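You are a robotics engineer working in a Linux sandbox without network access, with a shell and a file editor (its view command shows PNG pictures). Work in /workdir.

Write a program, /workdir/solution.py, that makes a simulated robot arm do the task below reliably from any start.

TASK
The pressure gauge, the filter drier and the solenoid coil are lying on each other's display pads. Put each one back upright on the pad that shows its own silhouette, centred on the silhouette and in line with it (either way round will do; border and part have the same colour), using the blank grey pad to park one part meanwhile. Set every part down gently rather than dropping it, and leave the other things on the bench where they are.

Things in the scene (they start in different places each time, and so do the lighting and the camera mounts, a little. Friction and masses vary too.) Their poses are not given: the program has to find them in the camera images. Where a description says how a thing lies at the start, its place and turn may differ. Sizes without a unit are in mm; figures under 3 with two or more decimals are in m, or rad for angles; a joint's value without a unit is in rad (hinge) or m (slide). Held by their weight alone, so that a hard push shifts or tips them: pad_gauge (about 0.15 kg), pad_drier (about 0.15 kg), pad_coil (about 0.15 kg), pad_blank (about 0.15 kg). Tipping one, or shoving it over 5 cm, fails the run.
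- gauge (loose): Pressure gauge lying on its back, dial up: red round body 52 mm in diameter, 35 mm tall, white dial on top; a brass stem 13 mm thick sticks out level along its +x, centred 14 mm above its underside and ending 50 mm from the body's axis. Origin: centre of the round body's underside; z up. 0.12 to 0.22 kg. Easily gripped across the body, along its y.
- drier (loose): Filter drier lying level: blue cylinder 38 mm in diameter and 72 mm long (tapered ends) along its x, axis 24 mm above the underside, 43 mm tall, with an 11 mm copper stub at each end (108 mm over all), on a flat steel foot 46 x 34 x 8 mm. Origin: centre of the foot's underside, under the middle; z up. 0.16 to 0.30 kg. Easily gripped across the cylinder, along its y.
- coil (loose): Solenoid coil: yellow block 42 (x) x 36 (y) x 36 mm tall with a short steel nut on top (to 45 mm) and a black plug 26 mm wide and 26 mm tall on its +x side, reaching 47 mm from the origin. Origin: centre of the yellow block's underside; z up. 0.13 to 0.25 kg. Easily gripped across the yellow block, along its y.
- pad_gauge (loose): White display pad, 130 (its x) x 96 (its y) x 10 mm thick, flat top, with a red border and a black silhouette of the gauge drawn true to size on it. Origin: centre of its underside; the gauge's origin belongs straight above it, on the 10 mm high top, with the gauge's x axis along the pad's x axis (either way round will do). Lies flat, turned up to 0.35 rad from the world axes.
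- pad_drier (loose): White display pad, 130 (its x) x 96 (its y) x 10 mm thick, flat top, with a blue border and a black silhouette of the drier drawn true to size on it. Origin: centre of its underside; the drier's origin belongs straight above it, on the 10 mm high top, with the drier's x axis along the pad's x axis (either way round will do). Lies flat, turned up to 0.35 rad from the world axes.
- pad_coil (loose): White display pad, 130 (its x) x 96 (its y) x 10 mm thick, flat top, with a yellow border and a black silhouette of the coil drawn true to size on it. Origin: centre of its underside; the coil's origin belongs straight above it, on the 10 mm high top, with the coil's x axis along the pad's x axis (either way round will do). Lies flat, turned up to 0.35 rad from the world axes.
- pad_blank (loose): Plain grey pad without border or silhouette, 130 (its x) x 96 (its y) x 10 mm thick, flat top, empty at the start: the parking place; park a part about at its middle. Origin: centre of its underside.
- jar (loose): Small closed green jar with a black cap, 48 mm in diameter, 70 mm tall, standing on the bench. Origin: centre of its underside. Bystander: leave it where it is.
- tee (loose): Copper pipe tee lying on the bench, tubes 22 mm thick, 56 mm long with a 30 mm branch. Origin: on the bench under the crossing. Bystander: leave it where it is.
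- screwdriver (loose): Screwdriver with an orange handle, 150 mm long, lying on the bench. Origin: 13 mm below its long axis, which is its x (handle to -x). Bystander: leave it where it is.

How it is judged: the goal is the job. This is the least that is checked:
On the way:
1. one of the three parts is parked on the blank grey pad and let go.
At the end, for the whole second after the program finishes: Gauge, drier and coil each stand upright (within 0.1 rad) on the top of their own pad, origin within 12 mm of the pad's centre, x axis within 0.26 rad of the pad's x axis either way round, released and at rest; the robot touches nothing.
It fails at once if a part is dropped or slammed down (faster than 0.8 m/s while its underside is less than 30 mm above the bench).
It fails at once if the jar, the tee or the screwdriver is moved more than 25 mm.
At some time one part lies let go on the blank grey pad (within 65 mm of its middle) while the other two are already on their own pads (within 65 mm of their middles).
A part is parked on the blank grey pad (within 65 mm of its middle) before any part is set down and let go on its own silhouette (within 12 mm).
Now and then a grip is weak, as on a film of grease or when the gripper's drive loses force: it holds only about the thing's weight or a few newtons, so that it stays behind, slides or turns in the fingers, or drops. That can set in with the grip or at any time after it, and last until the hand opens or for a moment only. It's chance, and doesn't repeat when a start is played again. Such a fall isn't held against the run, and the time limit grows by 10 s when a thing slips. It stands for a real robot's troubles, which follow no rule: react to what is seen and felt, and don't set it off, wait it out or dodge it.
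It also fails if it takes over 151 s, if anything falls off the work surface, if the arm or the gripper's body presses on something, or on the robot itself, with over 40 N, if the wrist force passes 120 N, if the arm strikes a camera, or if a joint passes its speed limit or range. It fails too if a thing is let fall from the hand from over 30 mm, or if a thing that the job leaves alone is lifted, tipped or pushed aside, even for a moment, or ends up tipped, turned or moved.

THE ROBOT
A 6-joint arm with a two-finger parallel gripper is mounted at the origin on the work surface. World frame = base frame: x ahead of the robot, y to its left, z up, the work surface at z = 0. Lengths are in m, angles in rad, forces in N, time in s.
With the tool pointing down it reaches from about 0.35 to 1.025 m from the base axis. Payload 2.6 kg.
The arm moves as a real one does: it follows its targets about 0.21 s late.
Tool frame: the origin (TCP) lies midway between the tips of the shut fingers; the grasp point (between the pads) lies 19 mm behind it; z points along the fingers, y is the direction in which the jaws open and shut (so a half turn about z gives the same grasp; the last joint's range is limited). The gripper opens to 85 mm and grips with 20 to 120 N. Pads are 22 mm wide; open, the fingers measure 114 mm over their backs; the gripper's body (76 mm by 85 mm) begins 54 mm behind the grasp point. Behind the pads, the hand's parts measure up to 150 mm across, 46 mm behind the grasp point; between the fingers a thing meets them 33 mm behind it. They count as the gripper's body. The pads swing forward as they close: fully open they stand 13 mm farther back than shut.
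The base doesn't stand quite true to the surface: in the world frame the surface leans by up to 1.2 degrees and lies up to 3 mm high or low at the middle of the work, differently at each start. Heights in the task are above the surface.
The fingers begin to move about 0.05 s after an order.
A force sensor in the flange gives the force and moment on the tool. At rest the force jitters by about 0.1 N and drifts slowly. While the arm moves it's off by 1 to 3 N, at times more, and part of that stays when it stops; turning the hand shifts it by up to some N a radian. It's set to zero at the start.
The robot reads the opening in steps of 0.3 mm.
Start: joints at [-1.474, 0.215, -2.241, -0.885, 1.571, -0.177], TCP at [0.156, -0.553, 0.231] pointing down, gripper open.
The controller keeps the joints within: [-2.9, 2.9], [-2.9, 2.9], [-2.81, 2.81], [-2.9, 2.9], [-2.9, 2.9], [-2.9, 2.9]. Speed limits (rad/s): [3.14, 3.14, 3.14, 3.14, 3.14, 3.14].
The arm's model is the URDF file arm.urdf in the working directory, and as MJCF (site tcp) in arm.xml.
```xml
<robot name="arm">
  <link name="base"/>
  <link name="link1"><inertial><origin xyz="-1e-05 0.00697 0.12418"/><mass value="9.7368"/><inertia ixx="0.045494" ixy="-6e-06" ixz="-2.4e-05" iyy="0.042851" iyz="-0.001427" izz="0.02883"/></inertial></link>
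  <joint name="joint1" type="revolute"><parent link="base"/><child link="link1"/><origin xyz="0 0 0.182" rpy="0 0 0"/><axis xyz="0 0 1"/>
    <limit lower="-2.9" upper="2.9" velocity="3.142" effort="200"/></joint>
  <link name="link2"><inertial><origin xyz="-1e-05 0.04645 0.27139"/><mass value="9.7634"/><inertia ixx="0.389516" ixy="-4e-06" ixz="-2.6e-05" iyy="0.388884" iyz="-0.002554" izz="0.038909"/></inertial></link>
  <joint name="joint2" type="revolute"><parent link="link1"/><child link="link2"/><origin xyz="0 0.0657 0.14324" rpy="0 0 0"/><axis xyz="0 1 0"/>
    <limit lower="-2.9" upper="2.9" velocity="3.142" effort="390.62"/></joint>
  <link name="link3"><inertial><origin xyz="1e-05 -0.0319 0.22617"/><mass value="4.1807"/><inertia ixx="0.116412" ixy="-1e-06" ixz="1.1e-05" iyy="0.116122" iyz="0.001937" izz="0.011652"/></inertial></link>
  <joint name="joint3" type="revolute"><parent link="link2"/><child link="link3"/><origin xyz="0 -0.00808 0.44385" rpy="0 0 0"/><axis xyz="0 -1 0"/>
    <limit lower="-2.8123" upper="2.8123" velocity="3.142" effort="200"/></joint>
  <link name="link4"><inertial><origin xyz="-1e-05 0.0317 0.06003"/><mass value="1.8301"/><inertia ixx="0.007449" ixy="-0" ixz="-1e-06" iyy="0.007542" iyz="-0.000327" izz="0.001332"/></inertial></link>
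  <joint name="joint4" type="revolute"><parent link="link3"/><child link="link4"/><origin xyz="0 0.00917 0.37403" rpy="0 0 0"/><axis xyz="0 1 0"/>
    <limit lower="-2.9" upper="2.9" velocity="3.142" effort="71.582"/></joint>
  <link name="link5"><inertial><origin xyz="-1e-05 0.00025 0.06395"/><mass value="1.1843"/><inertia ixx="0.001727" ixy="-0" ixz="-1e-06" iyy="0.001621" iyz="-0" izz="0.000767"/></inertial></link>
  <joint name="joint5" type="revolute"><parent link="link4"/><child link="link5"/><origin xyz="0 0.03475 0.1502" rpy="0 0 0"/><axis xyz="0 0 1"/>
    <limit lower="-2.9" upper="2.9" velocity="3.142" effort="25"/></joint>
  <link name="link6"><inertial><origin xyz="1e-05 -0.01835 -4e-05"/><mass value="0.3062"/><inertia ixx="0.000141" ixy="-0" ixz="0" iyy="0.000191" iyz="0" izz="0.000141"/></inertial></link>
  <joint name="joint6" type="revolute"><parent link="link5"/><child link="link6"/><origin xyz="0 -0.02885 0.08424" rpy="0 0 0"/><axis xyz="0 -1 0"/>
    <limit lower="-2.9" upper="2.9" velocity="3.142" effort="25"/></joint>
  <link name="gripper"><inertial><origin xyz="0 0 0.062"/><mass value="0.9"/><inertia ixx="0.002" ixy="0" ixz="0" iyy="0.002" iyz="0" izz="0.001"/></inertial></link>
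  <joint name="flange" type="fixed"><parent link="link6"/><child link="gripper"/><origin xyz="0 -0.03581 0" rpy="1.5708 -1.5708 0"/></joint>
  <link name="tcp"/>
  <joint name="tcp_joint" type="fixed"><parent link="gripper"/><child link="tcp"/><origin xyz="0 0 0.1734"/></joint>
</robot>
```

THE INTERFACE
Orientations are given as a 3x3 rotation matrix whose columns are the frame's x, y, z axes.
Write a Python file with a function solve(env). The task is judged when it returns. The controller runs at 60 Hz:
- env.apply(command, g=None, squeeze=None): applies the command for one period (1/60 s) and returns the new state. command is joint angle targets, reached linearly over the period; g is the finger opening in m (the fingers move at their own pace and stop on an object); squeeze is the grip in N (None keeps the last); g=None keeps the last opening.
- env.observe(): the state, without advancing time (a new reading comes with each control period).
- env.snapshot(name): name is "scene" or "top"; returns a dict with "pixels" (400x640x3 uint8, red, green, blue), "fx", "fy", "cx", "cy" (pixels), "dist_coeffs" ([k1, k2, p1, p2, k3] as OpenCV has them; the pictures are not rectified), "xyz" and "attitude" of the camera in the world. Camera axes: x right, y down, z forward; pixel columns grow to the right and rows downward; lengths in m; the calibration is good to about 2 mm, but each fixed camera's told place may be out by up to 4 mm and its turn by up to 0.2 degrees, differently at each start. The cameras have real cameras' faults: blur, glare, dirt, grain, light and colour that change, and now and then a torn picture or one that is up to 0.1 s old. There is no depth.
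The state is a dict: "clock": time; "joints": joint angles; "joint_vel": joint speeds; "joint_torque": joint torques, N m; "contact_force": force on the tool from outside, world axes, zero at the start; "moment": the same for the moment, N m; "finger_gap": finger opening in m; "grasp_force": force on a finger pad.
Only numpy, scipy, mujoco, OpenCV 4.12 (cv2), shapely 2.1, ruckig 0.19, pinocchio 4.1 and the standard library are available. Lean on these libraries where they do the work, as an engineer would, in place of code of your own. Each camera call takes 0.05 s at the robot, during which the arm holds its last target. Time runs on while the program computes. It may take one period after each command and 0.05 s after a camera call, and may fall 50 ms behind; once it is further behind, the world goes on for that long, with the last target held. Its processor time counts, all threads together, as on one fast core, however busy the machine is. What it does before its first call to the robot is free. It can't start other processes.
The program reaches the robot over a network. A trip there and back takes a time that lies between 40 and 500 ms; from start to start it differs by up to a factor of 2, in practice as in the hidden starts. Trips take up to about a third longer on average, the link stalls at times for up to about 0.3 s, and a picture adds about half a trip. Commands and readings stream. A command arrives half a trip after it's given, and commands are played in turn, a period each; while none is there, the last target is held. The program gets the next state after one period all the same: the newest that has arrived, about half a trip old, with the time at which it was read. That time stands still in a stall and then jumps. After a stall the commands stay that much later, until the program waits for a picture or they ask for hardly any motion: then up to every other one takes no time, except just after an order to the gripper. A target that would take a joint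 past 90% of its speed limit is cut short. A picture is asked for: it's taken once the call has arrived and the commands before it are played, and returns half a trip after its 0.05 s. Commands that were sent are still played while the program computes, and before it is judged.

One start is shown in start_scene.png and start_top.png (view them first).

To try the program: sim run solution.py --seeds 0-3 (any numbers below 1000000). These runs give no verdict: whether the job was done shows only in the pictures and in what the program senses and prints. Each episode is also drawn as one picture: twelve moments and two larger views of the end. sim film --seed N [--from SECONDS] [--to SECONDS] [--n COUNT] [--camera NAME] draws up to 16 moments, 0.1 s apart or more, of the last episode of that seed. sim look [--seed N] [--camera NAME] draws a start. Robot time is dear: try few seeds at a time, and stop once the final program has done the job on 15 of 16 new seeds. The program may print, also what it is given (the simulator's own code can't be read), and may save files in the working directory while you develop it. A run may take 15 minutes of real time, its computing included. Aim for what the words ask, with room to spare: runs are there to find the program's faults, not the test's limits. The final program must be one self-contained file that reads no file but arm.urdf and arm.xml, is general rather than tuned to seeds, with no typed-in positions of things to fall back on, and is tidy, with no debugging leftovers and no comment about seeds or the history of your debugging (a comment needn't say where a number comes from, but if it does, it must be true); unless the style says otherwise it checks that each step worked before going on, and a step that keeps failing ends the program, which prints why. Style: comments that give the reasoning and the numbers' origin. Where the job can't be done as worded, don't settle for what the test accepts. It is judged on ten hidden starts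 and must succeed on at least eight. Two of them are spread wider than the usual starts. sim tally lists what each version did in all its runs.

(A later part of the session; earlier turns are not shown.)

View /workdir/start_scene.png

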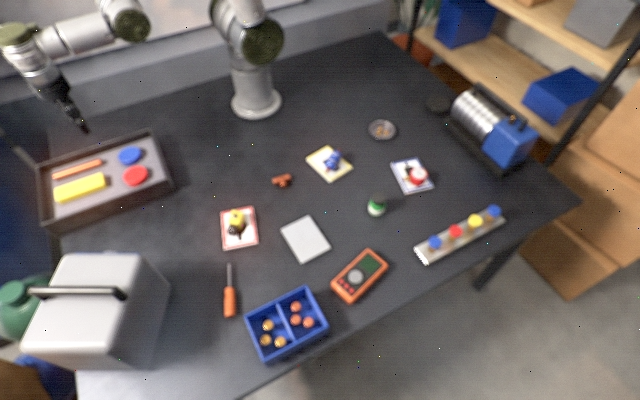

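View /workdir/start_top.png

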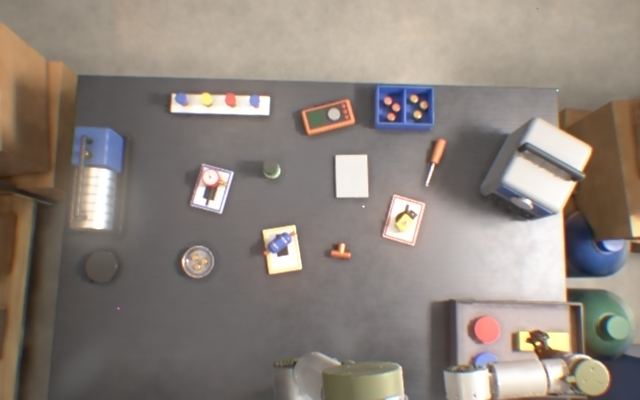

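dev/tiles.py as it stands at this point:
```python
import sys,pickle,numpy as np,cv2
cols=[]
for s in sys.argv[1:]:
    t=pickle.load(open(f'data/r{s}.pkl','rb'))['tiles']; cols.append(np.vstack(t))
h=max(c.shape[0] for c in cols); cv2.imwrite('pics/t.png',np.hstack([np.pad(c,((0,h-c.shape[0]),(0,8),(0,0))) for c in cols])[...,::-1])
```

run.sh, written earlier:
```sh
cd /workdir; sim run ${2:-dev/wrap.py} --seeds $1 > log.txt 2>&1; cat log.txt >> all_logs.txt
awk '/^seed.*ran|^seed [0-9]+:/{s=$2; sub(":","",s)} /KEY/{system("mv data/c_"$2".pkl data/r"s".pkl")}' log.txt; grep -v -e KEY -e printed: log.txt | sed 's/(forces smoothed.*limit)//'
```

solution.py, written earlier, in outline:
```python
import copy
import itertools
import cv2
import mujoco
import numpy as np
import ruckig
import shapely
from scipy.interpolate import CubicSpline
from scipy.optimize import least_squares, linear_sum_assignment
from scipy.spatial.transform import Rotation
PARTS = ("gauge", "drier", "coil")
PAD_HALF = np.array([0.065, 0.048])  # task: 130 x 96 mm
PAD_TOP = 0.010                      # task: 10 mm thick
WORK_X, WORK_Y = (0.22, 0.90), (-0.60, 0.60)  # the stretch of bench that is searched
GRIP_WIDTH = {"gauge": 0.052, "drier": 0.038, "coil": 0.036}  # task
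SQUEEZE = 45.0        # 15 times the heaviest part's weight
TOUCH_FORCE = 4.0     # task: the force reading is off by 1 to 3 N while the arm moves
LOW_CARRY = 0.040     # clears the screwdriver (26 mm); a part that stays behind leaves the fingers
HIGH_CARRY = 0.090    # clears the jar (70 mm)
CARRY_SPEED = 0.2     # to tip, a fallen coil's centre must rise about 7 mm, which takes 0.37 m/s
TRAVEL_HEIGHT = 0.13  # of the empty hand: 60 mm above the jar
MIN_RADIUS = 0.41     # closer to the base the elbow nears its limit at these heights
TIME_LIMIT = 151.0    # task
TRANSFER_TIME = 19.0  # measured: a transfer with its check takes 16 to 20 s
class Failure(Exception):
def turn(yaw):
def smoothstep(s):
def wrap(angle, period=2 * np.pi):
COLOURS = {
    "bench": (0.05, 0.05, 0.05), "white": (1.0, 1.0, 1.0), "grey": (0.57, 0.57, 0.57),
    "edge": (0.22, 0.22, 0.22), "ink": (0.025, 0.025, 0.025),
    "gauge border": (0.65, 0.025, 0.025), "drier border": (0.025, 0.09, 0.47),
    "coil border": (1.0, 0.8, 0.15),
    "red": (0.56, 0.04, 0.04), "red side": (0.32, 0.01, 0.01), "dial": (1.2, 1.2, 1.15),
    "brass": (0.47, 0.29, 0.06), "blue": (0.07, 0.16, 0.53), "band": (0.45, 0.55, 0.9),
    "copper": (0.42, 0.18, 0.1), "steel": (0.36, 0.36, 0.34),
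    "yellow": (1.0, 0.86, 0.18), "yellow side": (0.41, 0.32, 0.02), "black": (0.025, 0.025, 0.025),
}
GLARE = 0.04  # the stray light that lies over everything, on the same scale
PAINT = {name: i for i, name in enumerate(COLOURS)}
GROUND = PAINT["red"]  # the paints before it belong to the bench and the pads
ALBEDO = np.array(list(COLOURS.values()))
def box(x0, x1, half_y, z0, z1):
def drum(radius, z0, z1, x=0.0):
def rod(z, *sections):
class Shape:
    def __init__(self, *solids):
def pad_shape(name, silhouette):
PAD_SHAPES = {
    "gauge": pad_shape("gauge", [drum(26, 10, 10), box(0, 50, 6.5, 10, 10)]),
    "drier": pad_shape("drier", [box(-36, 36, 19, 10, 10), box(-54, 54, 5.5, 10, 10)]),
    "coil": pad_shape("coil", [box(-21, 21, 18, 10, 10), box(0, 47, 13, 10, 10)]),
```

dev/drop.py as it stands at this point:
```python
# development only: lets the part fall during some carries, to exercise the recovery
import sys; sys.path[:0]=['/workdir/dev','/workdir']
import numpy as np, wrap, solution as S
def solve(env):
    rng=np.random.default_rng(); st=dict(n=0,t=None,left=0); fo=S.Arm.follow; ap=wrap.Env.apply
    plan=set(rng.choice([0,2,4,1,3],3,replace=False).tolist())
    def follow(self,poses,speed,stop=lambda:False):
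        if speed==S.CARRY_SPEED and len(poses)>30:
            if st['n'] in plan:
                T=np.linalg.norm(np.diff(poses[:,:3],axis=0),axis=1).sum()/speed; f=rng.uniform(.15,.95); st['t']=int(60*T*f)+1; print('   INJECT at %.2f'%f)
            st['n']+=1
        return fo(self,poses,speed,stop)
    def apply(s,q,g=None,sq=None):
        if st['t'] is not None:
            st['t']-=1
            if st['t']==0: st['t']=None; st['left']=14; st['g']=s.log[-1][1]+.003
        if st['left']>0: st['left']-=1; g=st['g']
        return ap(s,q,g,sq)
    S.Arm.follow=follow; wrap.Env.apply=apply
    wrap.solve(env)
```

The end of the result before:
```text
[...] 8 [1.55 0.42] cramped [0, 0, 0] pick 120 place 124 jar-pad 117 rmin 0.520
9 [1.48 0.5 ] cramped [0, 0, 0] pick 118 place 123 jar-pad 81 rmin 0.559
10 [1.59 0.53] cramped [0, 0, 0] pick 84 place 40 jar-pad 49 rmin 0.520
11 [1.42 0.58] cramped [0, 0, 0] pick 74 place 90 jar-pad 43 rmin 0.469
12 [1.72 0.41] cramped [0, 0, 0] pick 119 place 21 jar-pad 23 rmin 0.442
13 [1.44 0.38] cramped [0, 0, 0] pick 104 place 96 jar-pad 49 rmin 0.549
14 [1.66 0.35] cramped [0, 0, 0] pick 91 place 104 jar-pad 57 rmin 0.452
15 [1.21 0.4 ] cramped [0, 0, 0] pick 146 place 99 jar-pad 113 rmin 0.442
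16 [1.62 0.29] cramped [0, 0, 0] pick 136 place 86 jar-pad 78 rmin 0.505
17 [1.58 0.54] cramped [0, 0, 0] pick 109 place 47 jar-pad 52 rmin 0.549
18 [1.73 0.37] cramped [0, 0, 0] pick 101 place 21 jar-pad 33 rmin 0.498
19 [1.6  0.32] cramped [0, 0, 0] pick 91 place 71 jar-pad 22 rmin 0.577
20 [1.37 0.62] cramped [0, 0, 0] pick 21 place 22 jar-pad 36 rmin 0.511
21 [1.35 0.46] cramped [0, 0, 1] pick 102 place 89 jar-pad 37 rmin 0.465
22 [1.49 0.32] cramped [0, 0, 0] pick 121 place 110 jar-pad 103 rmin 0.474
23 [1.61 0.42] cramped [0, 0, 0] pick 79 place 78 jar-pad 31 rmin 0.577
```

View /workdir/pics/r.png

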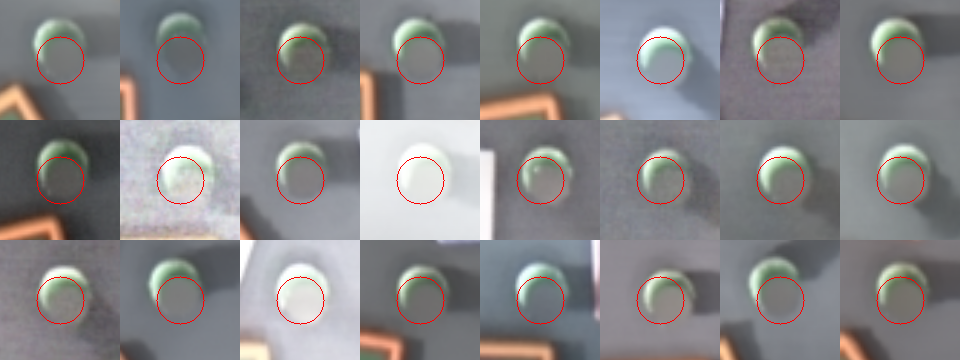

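```bash
cd /workdir; sed -i 's/rng.choice(\[0,2,4,1,3\],3,replace=False)/rng.choice([0,2,4,1,3],2,replace=False)/' dev/drop.py; sh dev/run.sh 11,16,18,21 dev/drop.py; python dev/tiles.py 11 16 18 21
```

View /workdir/pics/t.png

```text
seed 11: ran (129.85 s, 11.65 s of it while the program computed)
  peaks : {'wrist_N': 12.02, 'joint_speed': 0.56}
       touch -1.4 mm, 4.5 s
     21.9 s: gauge to the blank pad: set down; 1.6 mm and 0.05 rad off
       INJECT at 0.83
     33.9 s: drier to the drier pad: it fell on the way; 95.2 mm and 0.10 rad off
       touch +11.4 mm, 2.6 s
     48.9 s: drier to the drier pad: it shifted in the fingers; 7.8 mm and 0.07 rad off
       touch +0.7 mm, 3.8 s
     64.8 s: drier to the drier pad: set down; 3.2 mm and 0.06 rad off
     75.8 s: coil to the coil pad: it stayed behind; 173.6 mm and 1.51 rad off
       INJECT at 0.86
     88.6 s: coil to the coil pad: it fell on the way; 95.9 mm and 1.06 rad off
       touch +0.4 mm, 3.8 s
    108.2 s: coil to the coil pad: set down; 7.8 mm and 0.21 rad off
       touch +1.7 mm, 3.8 s
       fit gauge misfit 0.05 [0, 24, 76]
    125.5 s: gauge to the gauge pad: set down; 1.7 mm and 0.01 rad off
    Done: each part is on its own pad.
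seed 16: ran (106.81 s, 9.46 s of it while the program computed)
  peaks : {'wrist_N': 10.66, 'joint_speed': 0.35}
       INJECT at 0.56
     16.0 s: gauge to the blank pad: it fell on the way; 249.6 mm and 0.27 rad off
       touch +0.4 mm, 3.9 s
     36.0 s: gauge to the blank pad: set down; 2.1 mm and 0.01 rad off
       touch +0.4 mm, 4.0 s
     54.9 s: drier to the drier pad: set down; 0.8 mm and 0.00 rad off
       INJECT at 0.92
     67.5 s: coil to the coil pad: it fell on the way; 84.2 mm and 0.47 rad off
       touch +4.5 mm, 3.2 s
     85.4 s: coil to the coil pad: set down; 0.8 mm and 0.01 rad off
       touch +1.1 mm, 4.0 s
    102.6 s: gauge to the gauge pad: set down; 0.9 mm and 0.05 rad off
    Done: each part is on its own pad.
seed 18: ran (103.04 s, 9.22 s of it while the program computed)
  peaks : {'wrist_N': 6.63, 'joint_speed': 0.36}
       touch +1.9 mm, 3.5 s
     22.0 s: gauge to the blank pad: set down; 3.6 mm and 0.06 rad off
       touch +0.8 mm, 3.7 s
     38.2 s: drier to the drier pad: set down; 3.4 mm and 0.02 rad off
       touch +0.2 mm, 4.2 s
     55.8 s: coil to the coil pad: set down; 1.1 mm and 0.02 rad off
       INJECT at 0.20
     67.3 s: gauge to the gauge pad: it fell on the way; 231.8 mm and 0.10 rad off
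       INJECT at 0.86
     82.1 s: gauge to the gauge pad: it fell on the way; 102.8 mm and 0.09 rad off
       touch +4.5 mm, 2.8 s
     98.9 s: gauge to the gauge pad: set down; 4.9 mm and 0.05 rad off
    Done: each part is on its own pad.
seed 21: ran (118.92 s, 10.12 s of it while the program computed)
  peaks : {'wrist_N': 8.75, 'joint_speed': 0.55}
       touch +4.9 mm, 3.0 s
     20.2 s: gauge to the blank pad: set down; 2.0 mm and 0.24 rad off
       INJECT at 0.91
     33.5 s: drier to the drier pad: it fell on the way; 123.7 mm and 0.02 rad off
       touch -0.4 mm, 3.9 s
     51.2 s: drier to the drier pad: set down; 2.6 mm and 0.01 rad off
       touch -0.6 mm, 4.0 s
     70.7 s: coil to the coil pad: set down; 1.1 mm and 0.01 rad off
       INJECT at 0.81
     82.2 s: gauge to the gauge pad: it fell on the way; 112.0 mm and 0.23 rad off
       touch +5.0 mm, 2.8 s
     99.4 s: gauge to the gauge pad: set down; 1.9 mm and 0.13 rad off
       touch +0.7 mm, 3.8 s
    114.6 s: gauge to the gauge pad: set down; 1.0 mm and 0.01 rad off
    Done: each part is on its own pad.
seed 11 drawn, picture: /workdir/pics/film_45_11.png
seed 16 drawn, picture: /workdir/pics/film_45_16.png
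seed 18 drawn, picture: /workdir/pics/film_45_18.png
seed 21 drawn, picture: /workdir/pics/film_45_21.png
4 run
```

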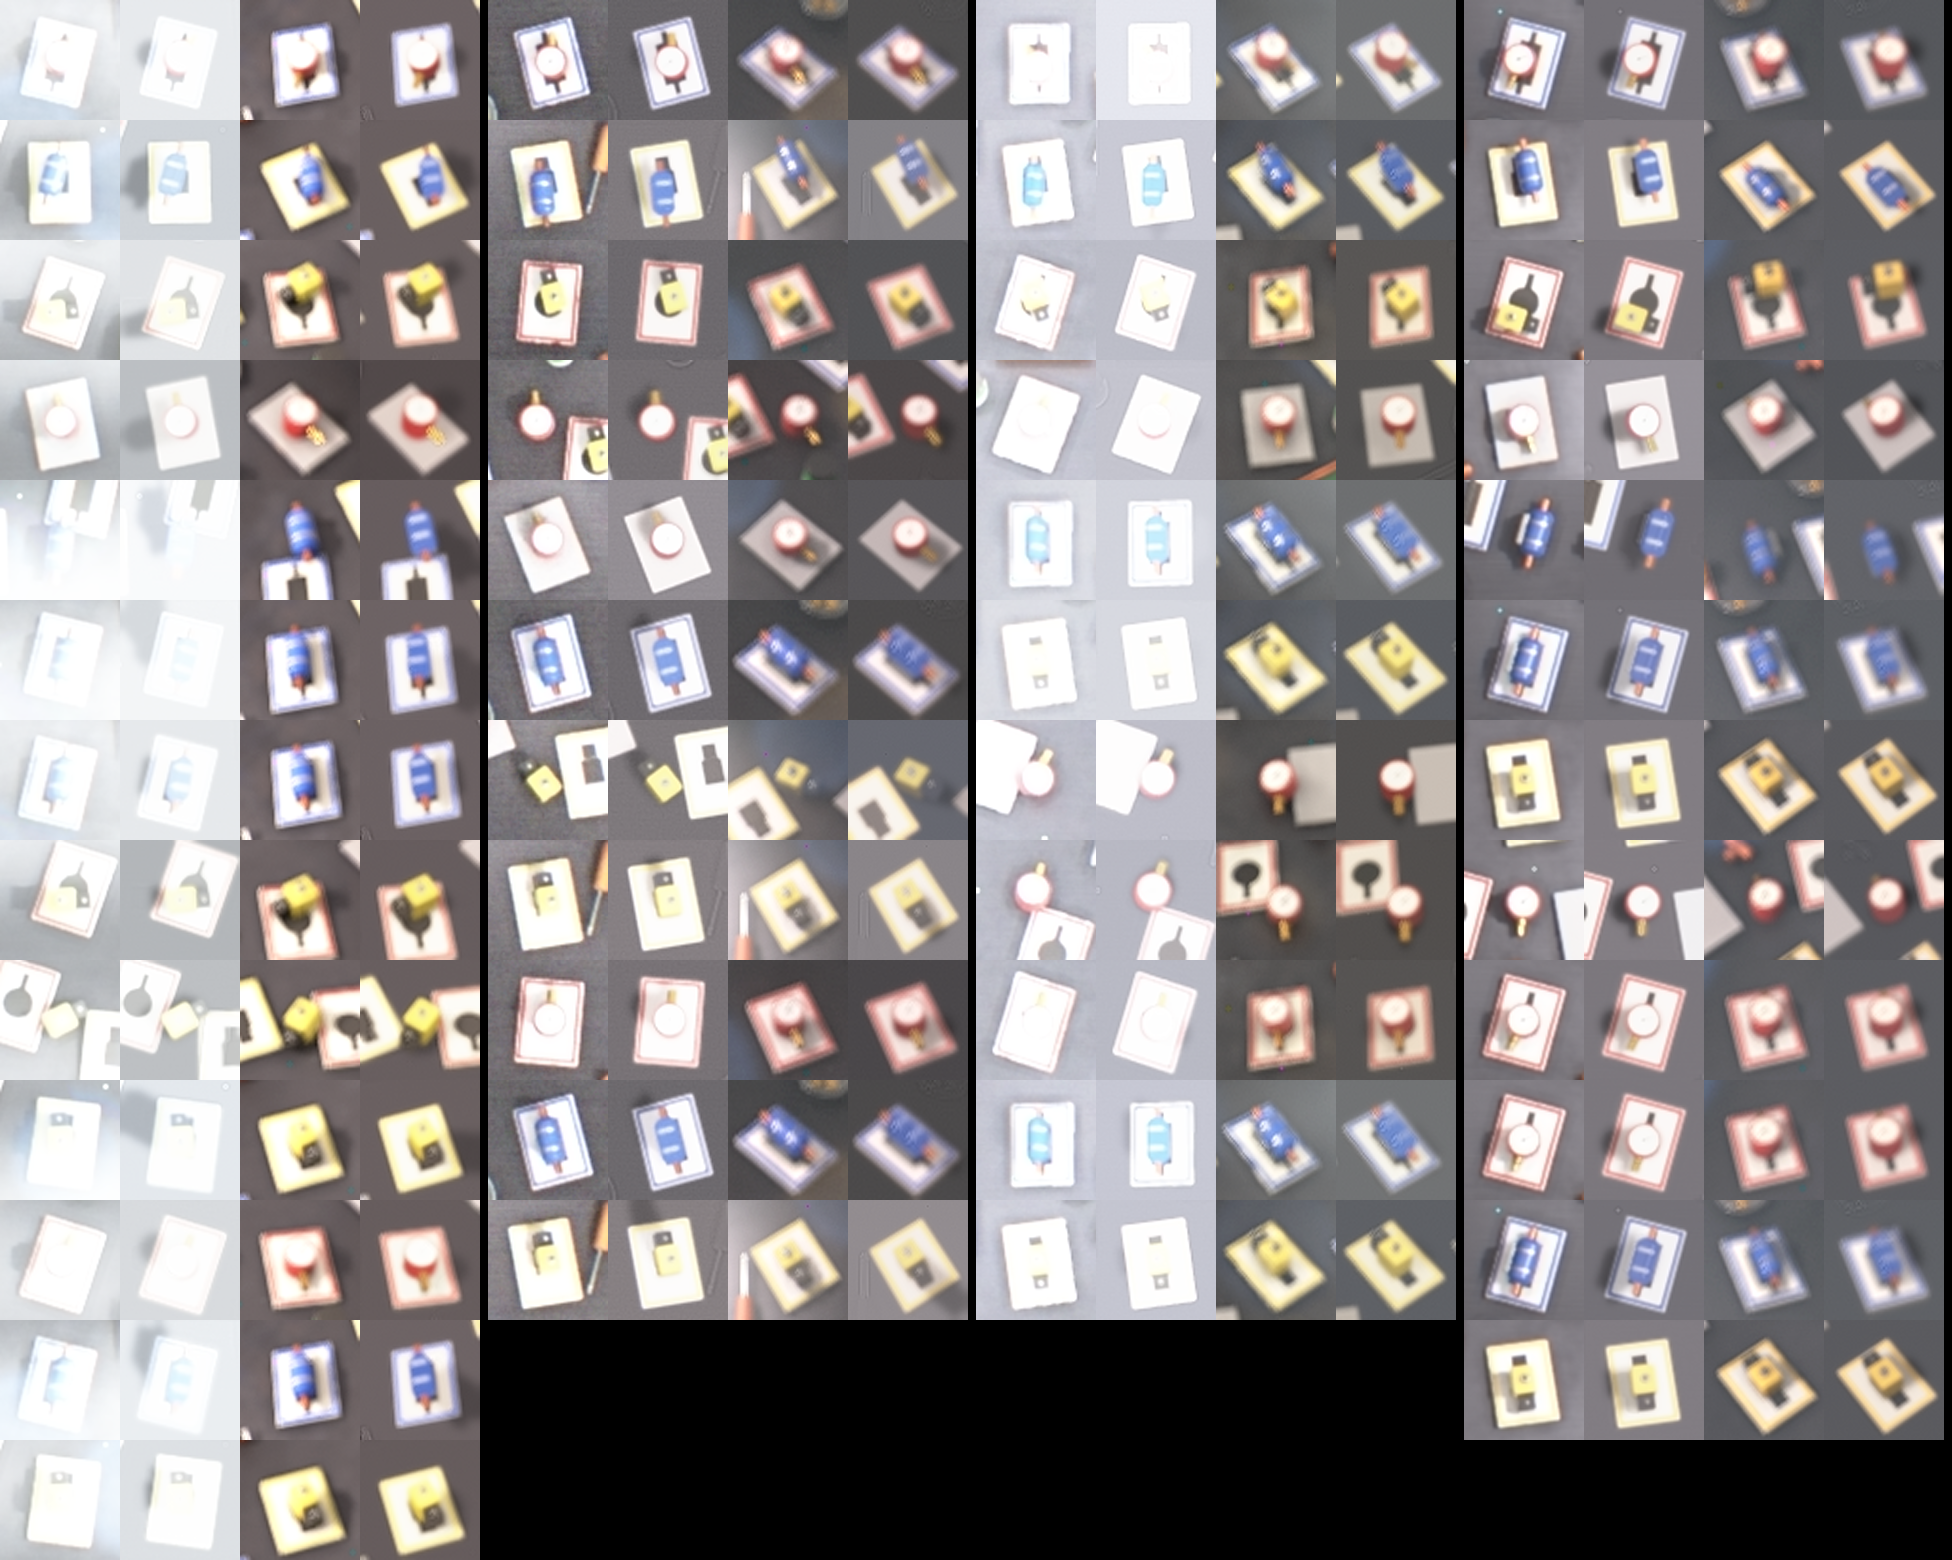

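```bash
cd /workdir; python - <<'E'
import pickle,numpy as np,cv2
for s in (4,21,11):
    L=pickle.load(open(f'data/r{s}.pkl','rb'))['log']; held=np.r_[0,L[:,2]>20,0].astype(int); a=np.flatnonzero(np.diff(held)==1); z=np.flatnonzero(np.diff(held)==-1)
    print(s,[(round(L[i,0]),round(L[i+5,1]*1e3,1),round(L[(i+j)//2,1]*1e3,1)) for i,j in zip(a,z) if j-i>40])
ims=[cv2.imread(f'pics/{f}.png')[675:] for f in ('film_41_4','film_45_21','film_45_11')]
cv2.imwrite('pics/r.png',np.vstack([cv2.resize(np.hstack([i[130:350,70:520],i[150:370,700:1100]]),None,fx=2.3,fy=2.3,interpolation=cv2.INTER_CUBIC) for i in ims]))
E
sim film --seed 21 --from 29 --to 50 --n 12
```

View /workdir/pics/r.png

```text
4 [(10, np.float64(50.9), np.float64(50.6)), (24, np.float64(50.2), np.float64(50.2)), (41, np.float64(36.7), np.float64(36.7)), (54, np.float64(42.5), np.float64(42.5)), (70, np.float64(35.4), np.float64(35.4)), (84, np.float64(35.1), np.float64(35.1)), (103, np.float64(50.9), np.float64(50.9))]
21 [(10, np.float64(50.6), np.float64(50.6)), (27, np.float64(36.7), np.float64(36.7)), (42, np.float64(42.8), np.float64(42.8)), (60, np.float64(35.4), np.float64(35.4)), (77, np.float64(50.9), np.float64(50.9)), (91, np.float64(50.2), np.float64(50.2)), (93, np.float64(49.9), np.float64(49.9)), (106, np.float64(50.9), np.float64(50.9))]
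11 [(9, np.float64(50.6), np.float64(50.6)), (28, np.float64(36.7), np.float64(36.7)), (41, np.float64(36.4), np.float64(36.4)), (56, np.float64(36.7), np.float64(36.7)), (83, np.float64(35.1), np.float64(35.1)), (98, np.float64(37.7), np.float64(37.7)), (115, np.float64(50.6), np.float64(50.6))]
picture: /workdir/pics/part_1_21.png
```

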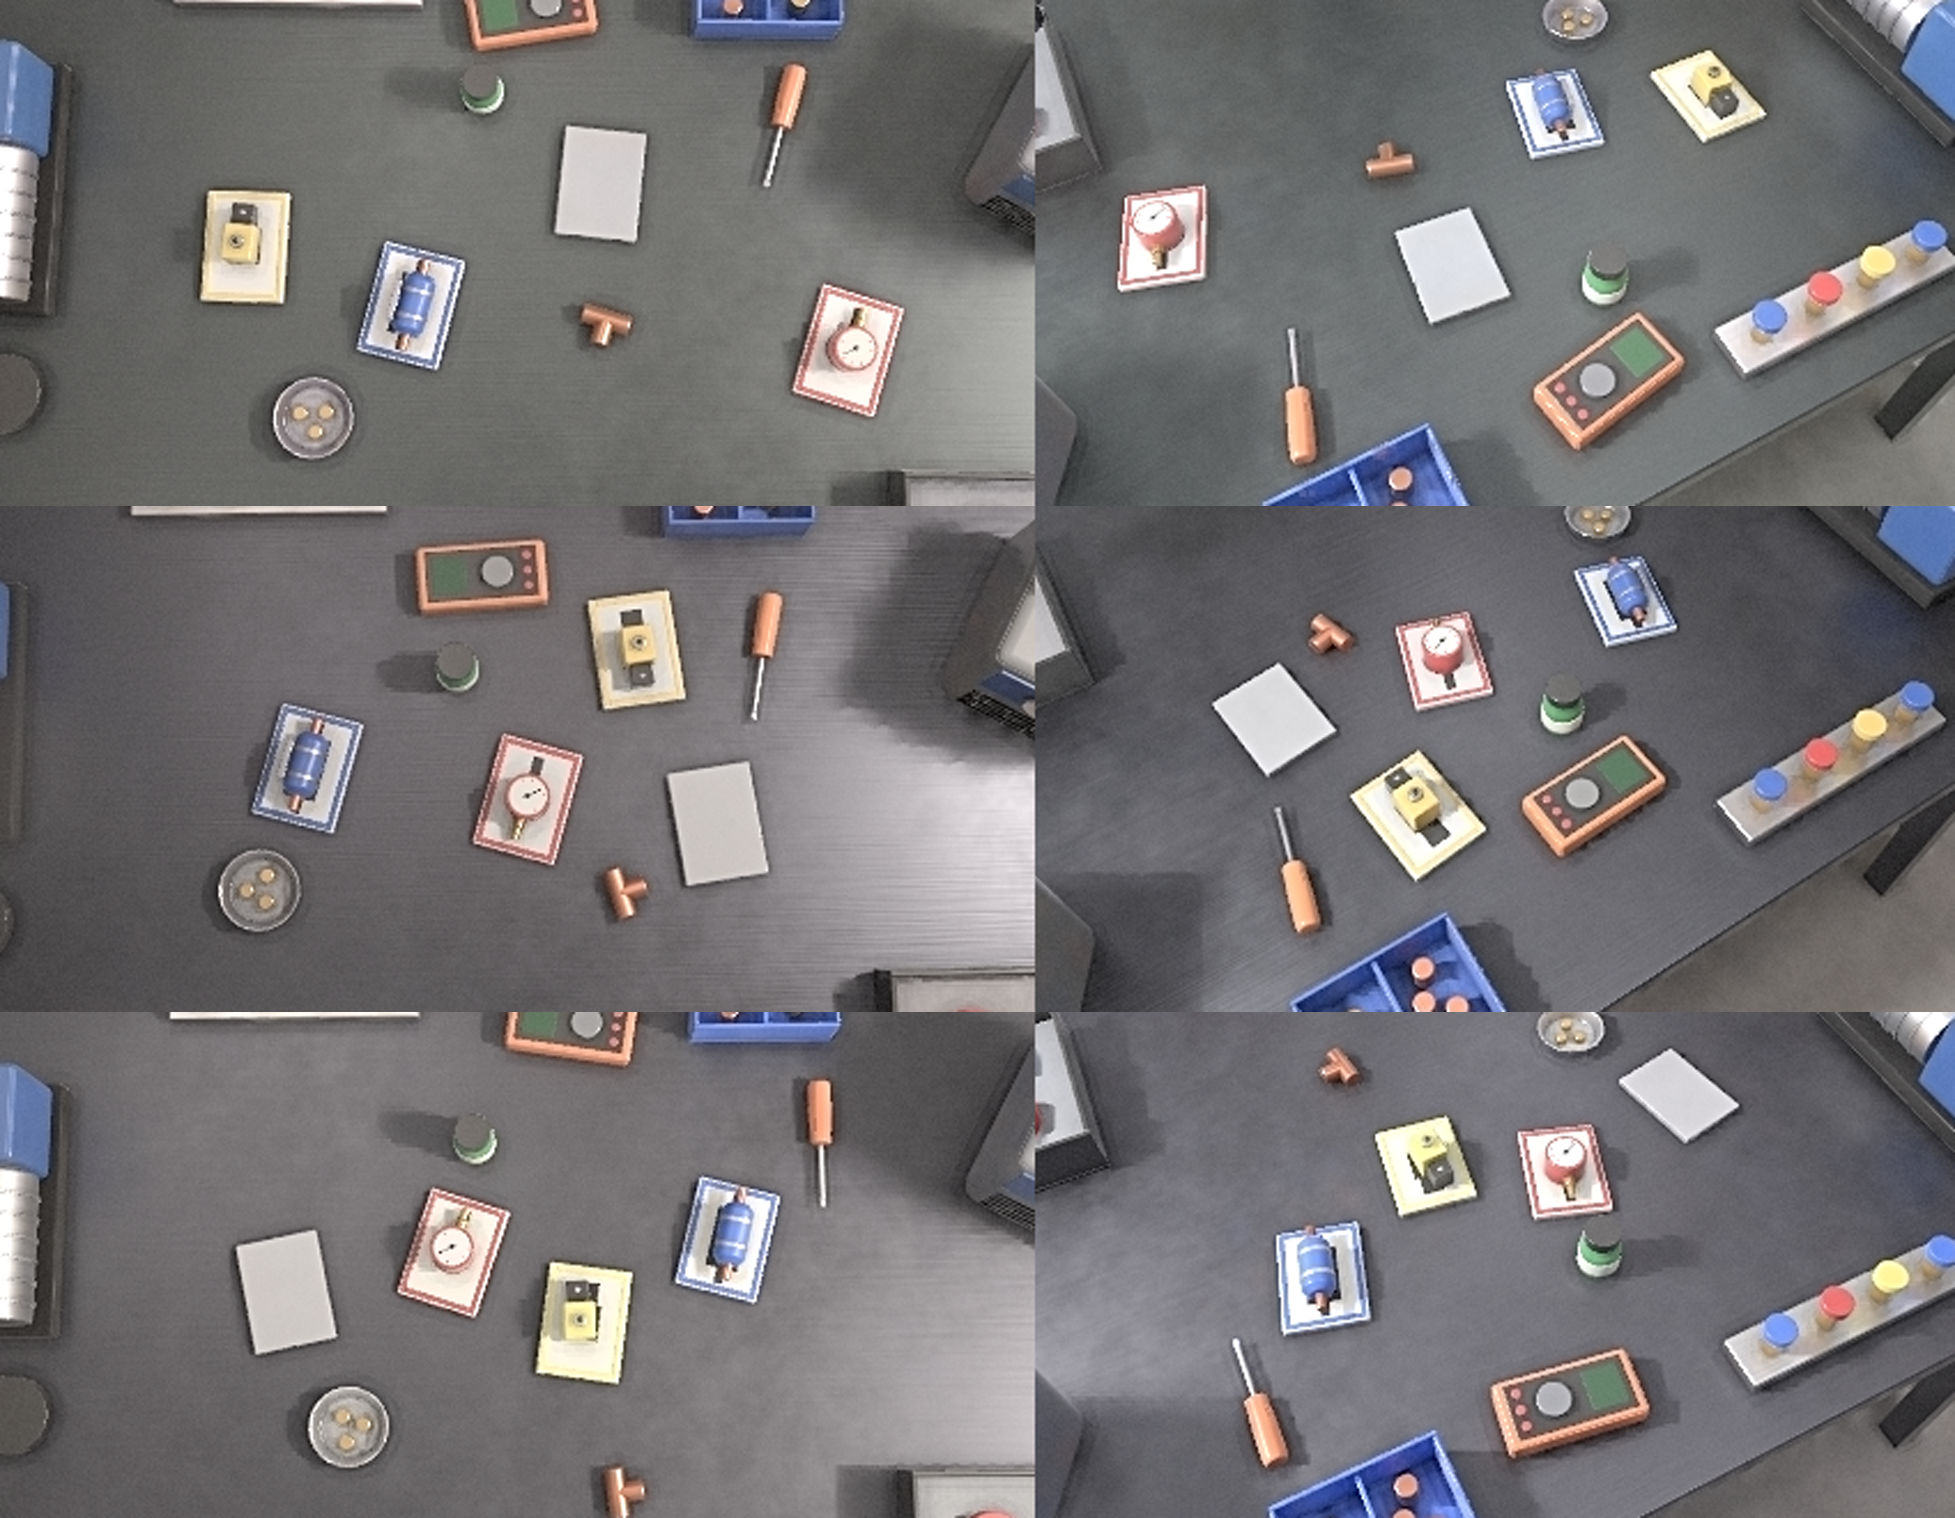

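```bash
cd /workdir; python - <<'E'
import pickle,numpy as np,cv2,sys
sys.path[:0]=['.','dev']; import solution as V
rows=[]
for s in (4,21,7,5):
    R=pickle.load(open(f'data/r{s}.pkl','rb')); row=[]
    c=[c for c in R['calls'] if c[1]=='drier']
    for n,pose in ((c[-2][0]-6,c[-2][3]['drier']),(c[-1][0],c[-1][3]['drier'])):
        for k in (0,1):
            cam=V.Camera(R['shots'][k]); cam.load([x['pixels'] for x in R['shots'][n-6+k:n:2]])
            row.append(cam.sample(V.grid((-.07,.07),(-.07,.07),.0004)[::-1,::-1]+pose[:2],.03)[:350,:350])
    rows.append(np.hstack(row))
cv2.imwrite('pics/r.png',(np.vstack(rows)*255).astype('u1')[...,::-1])
E
```

View /workdir/pics/r.png

View /workdir/pics/part_1_21.png

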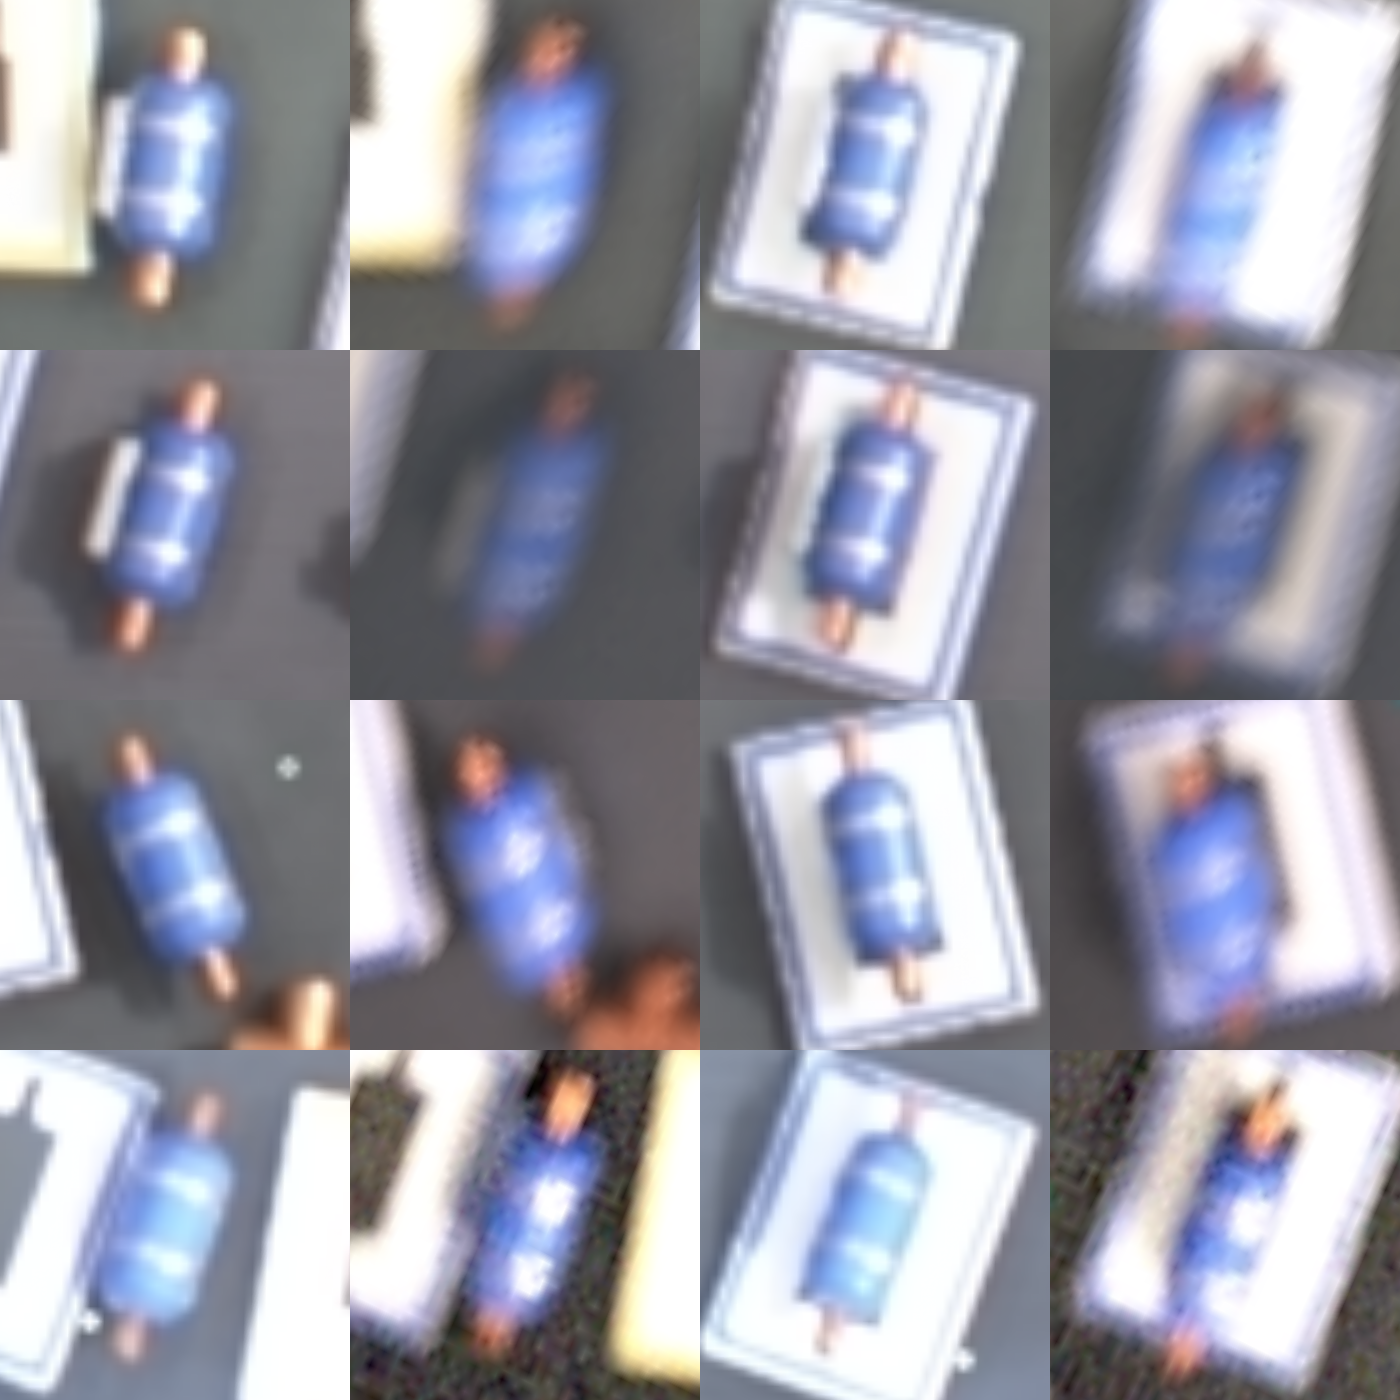

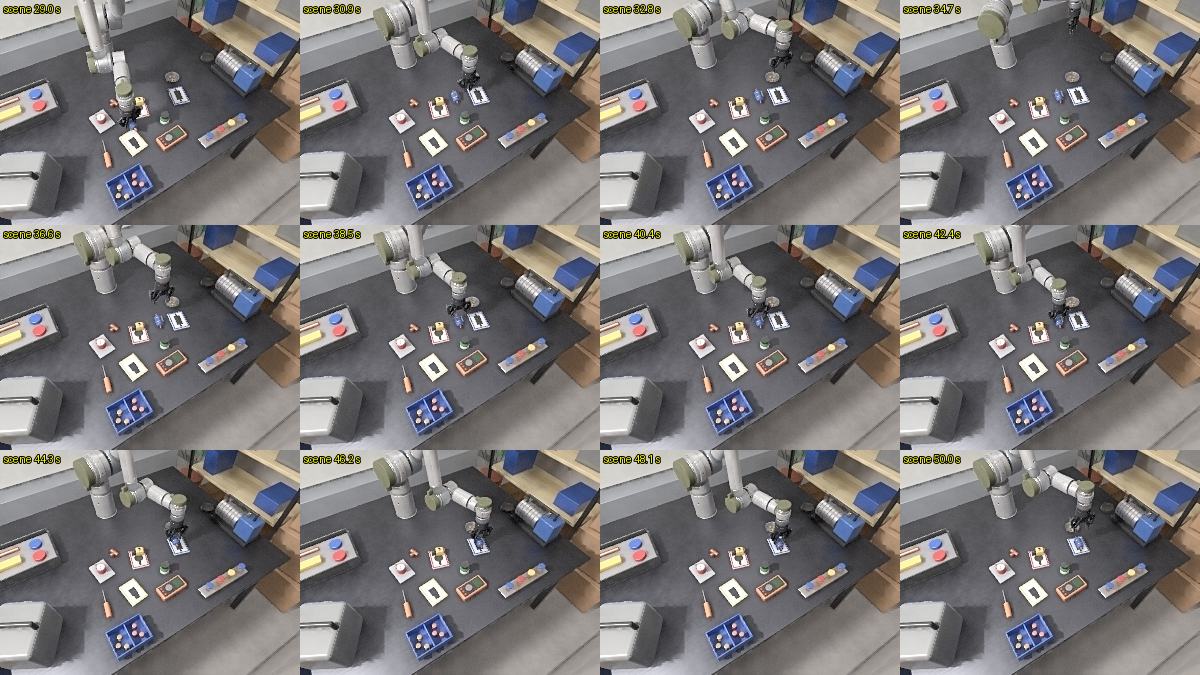

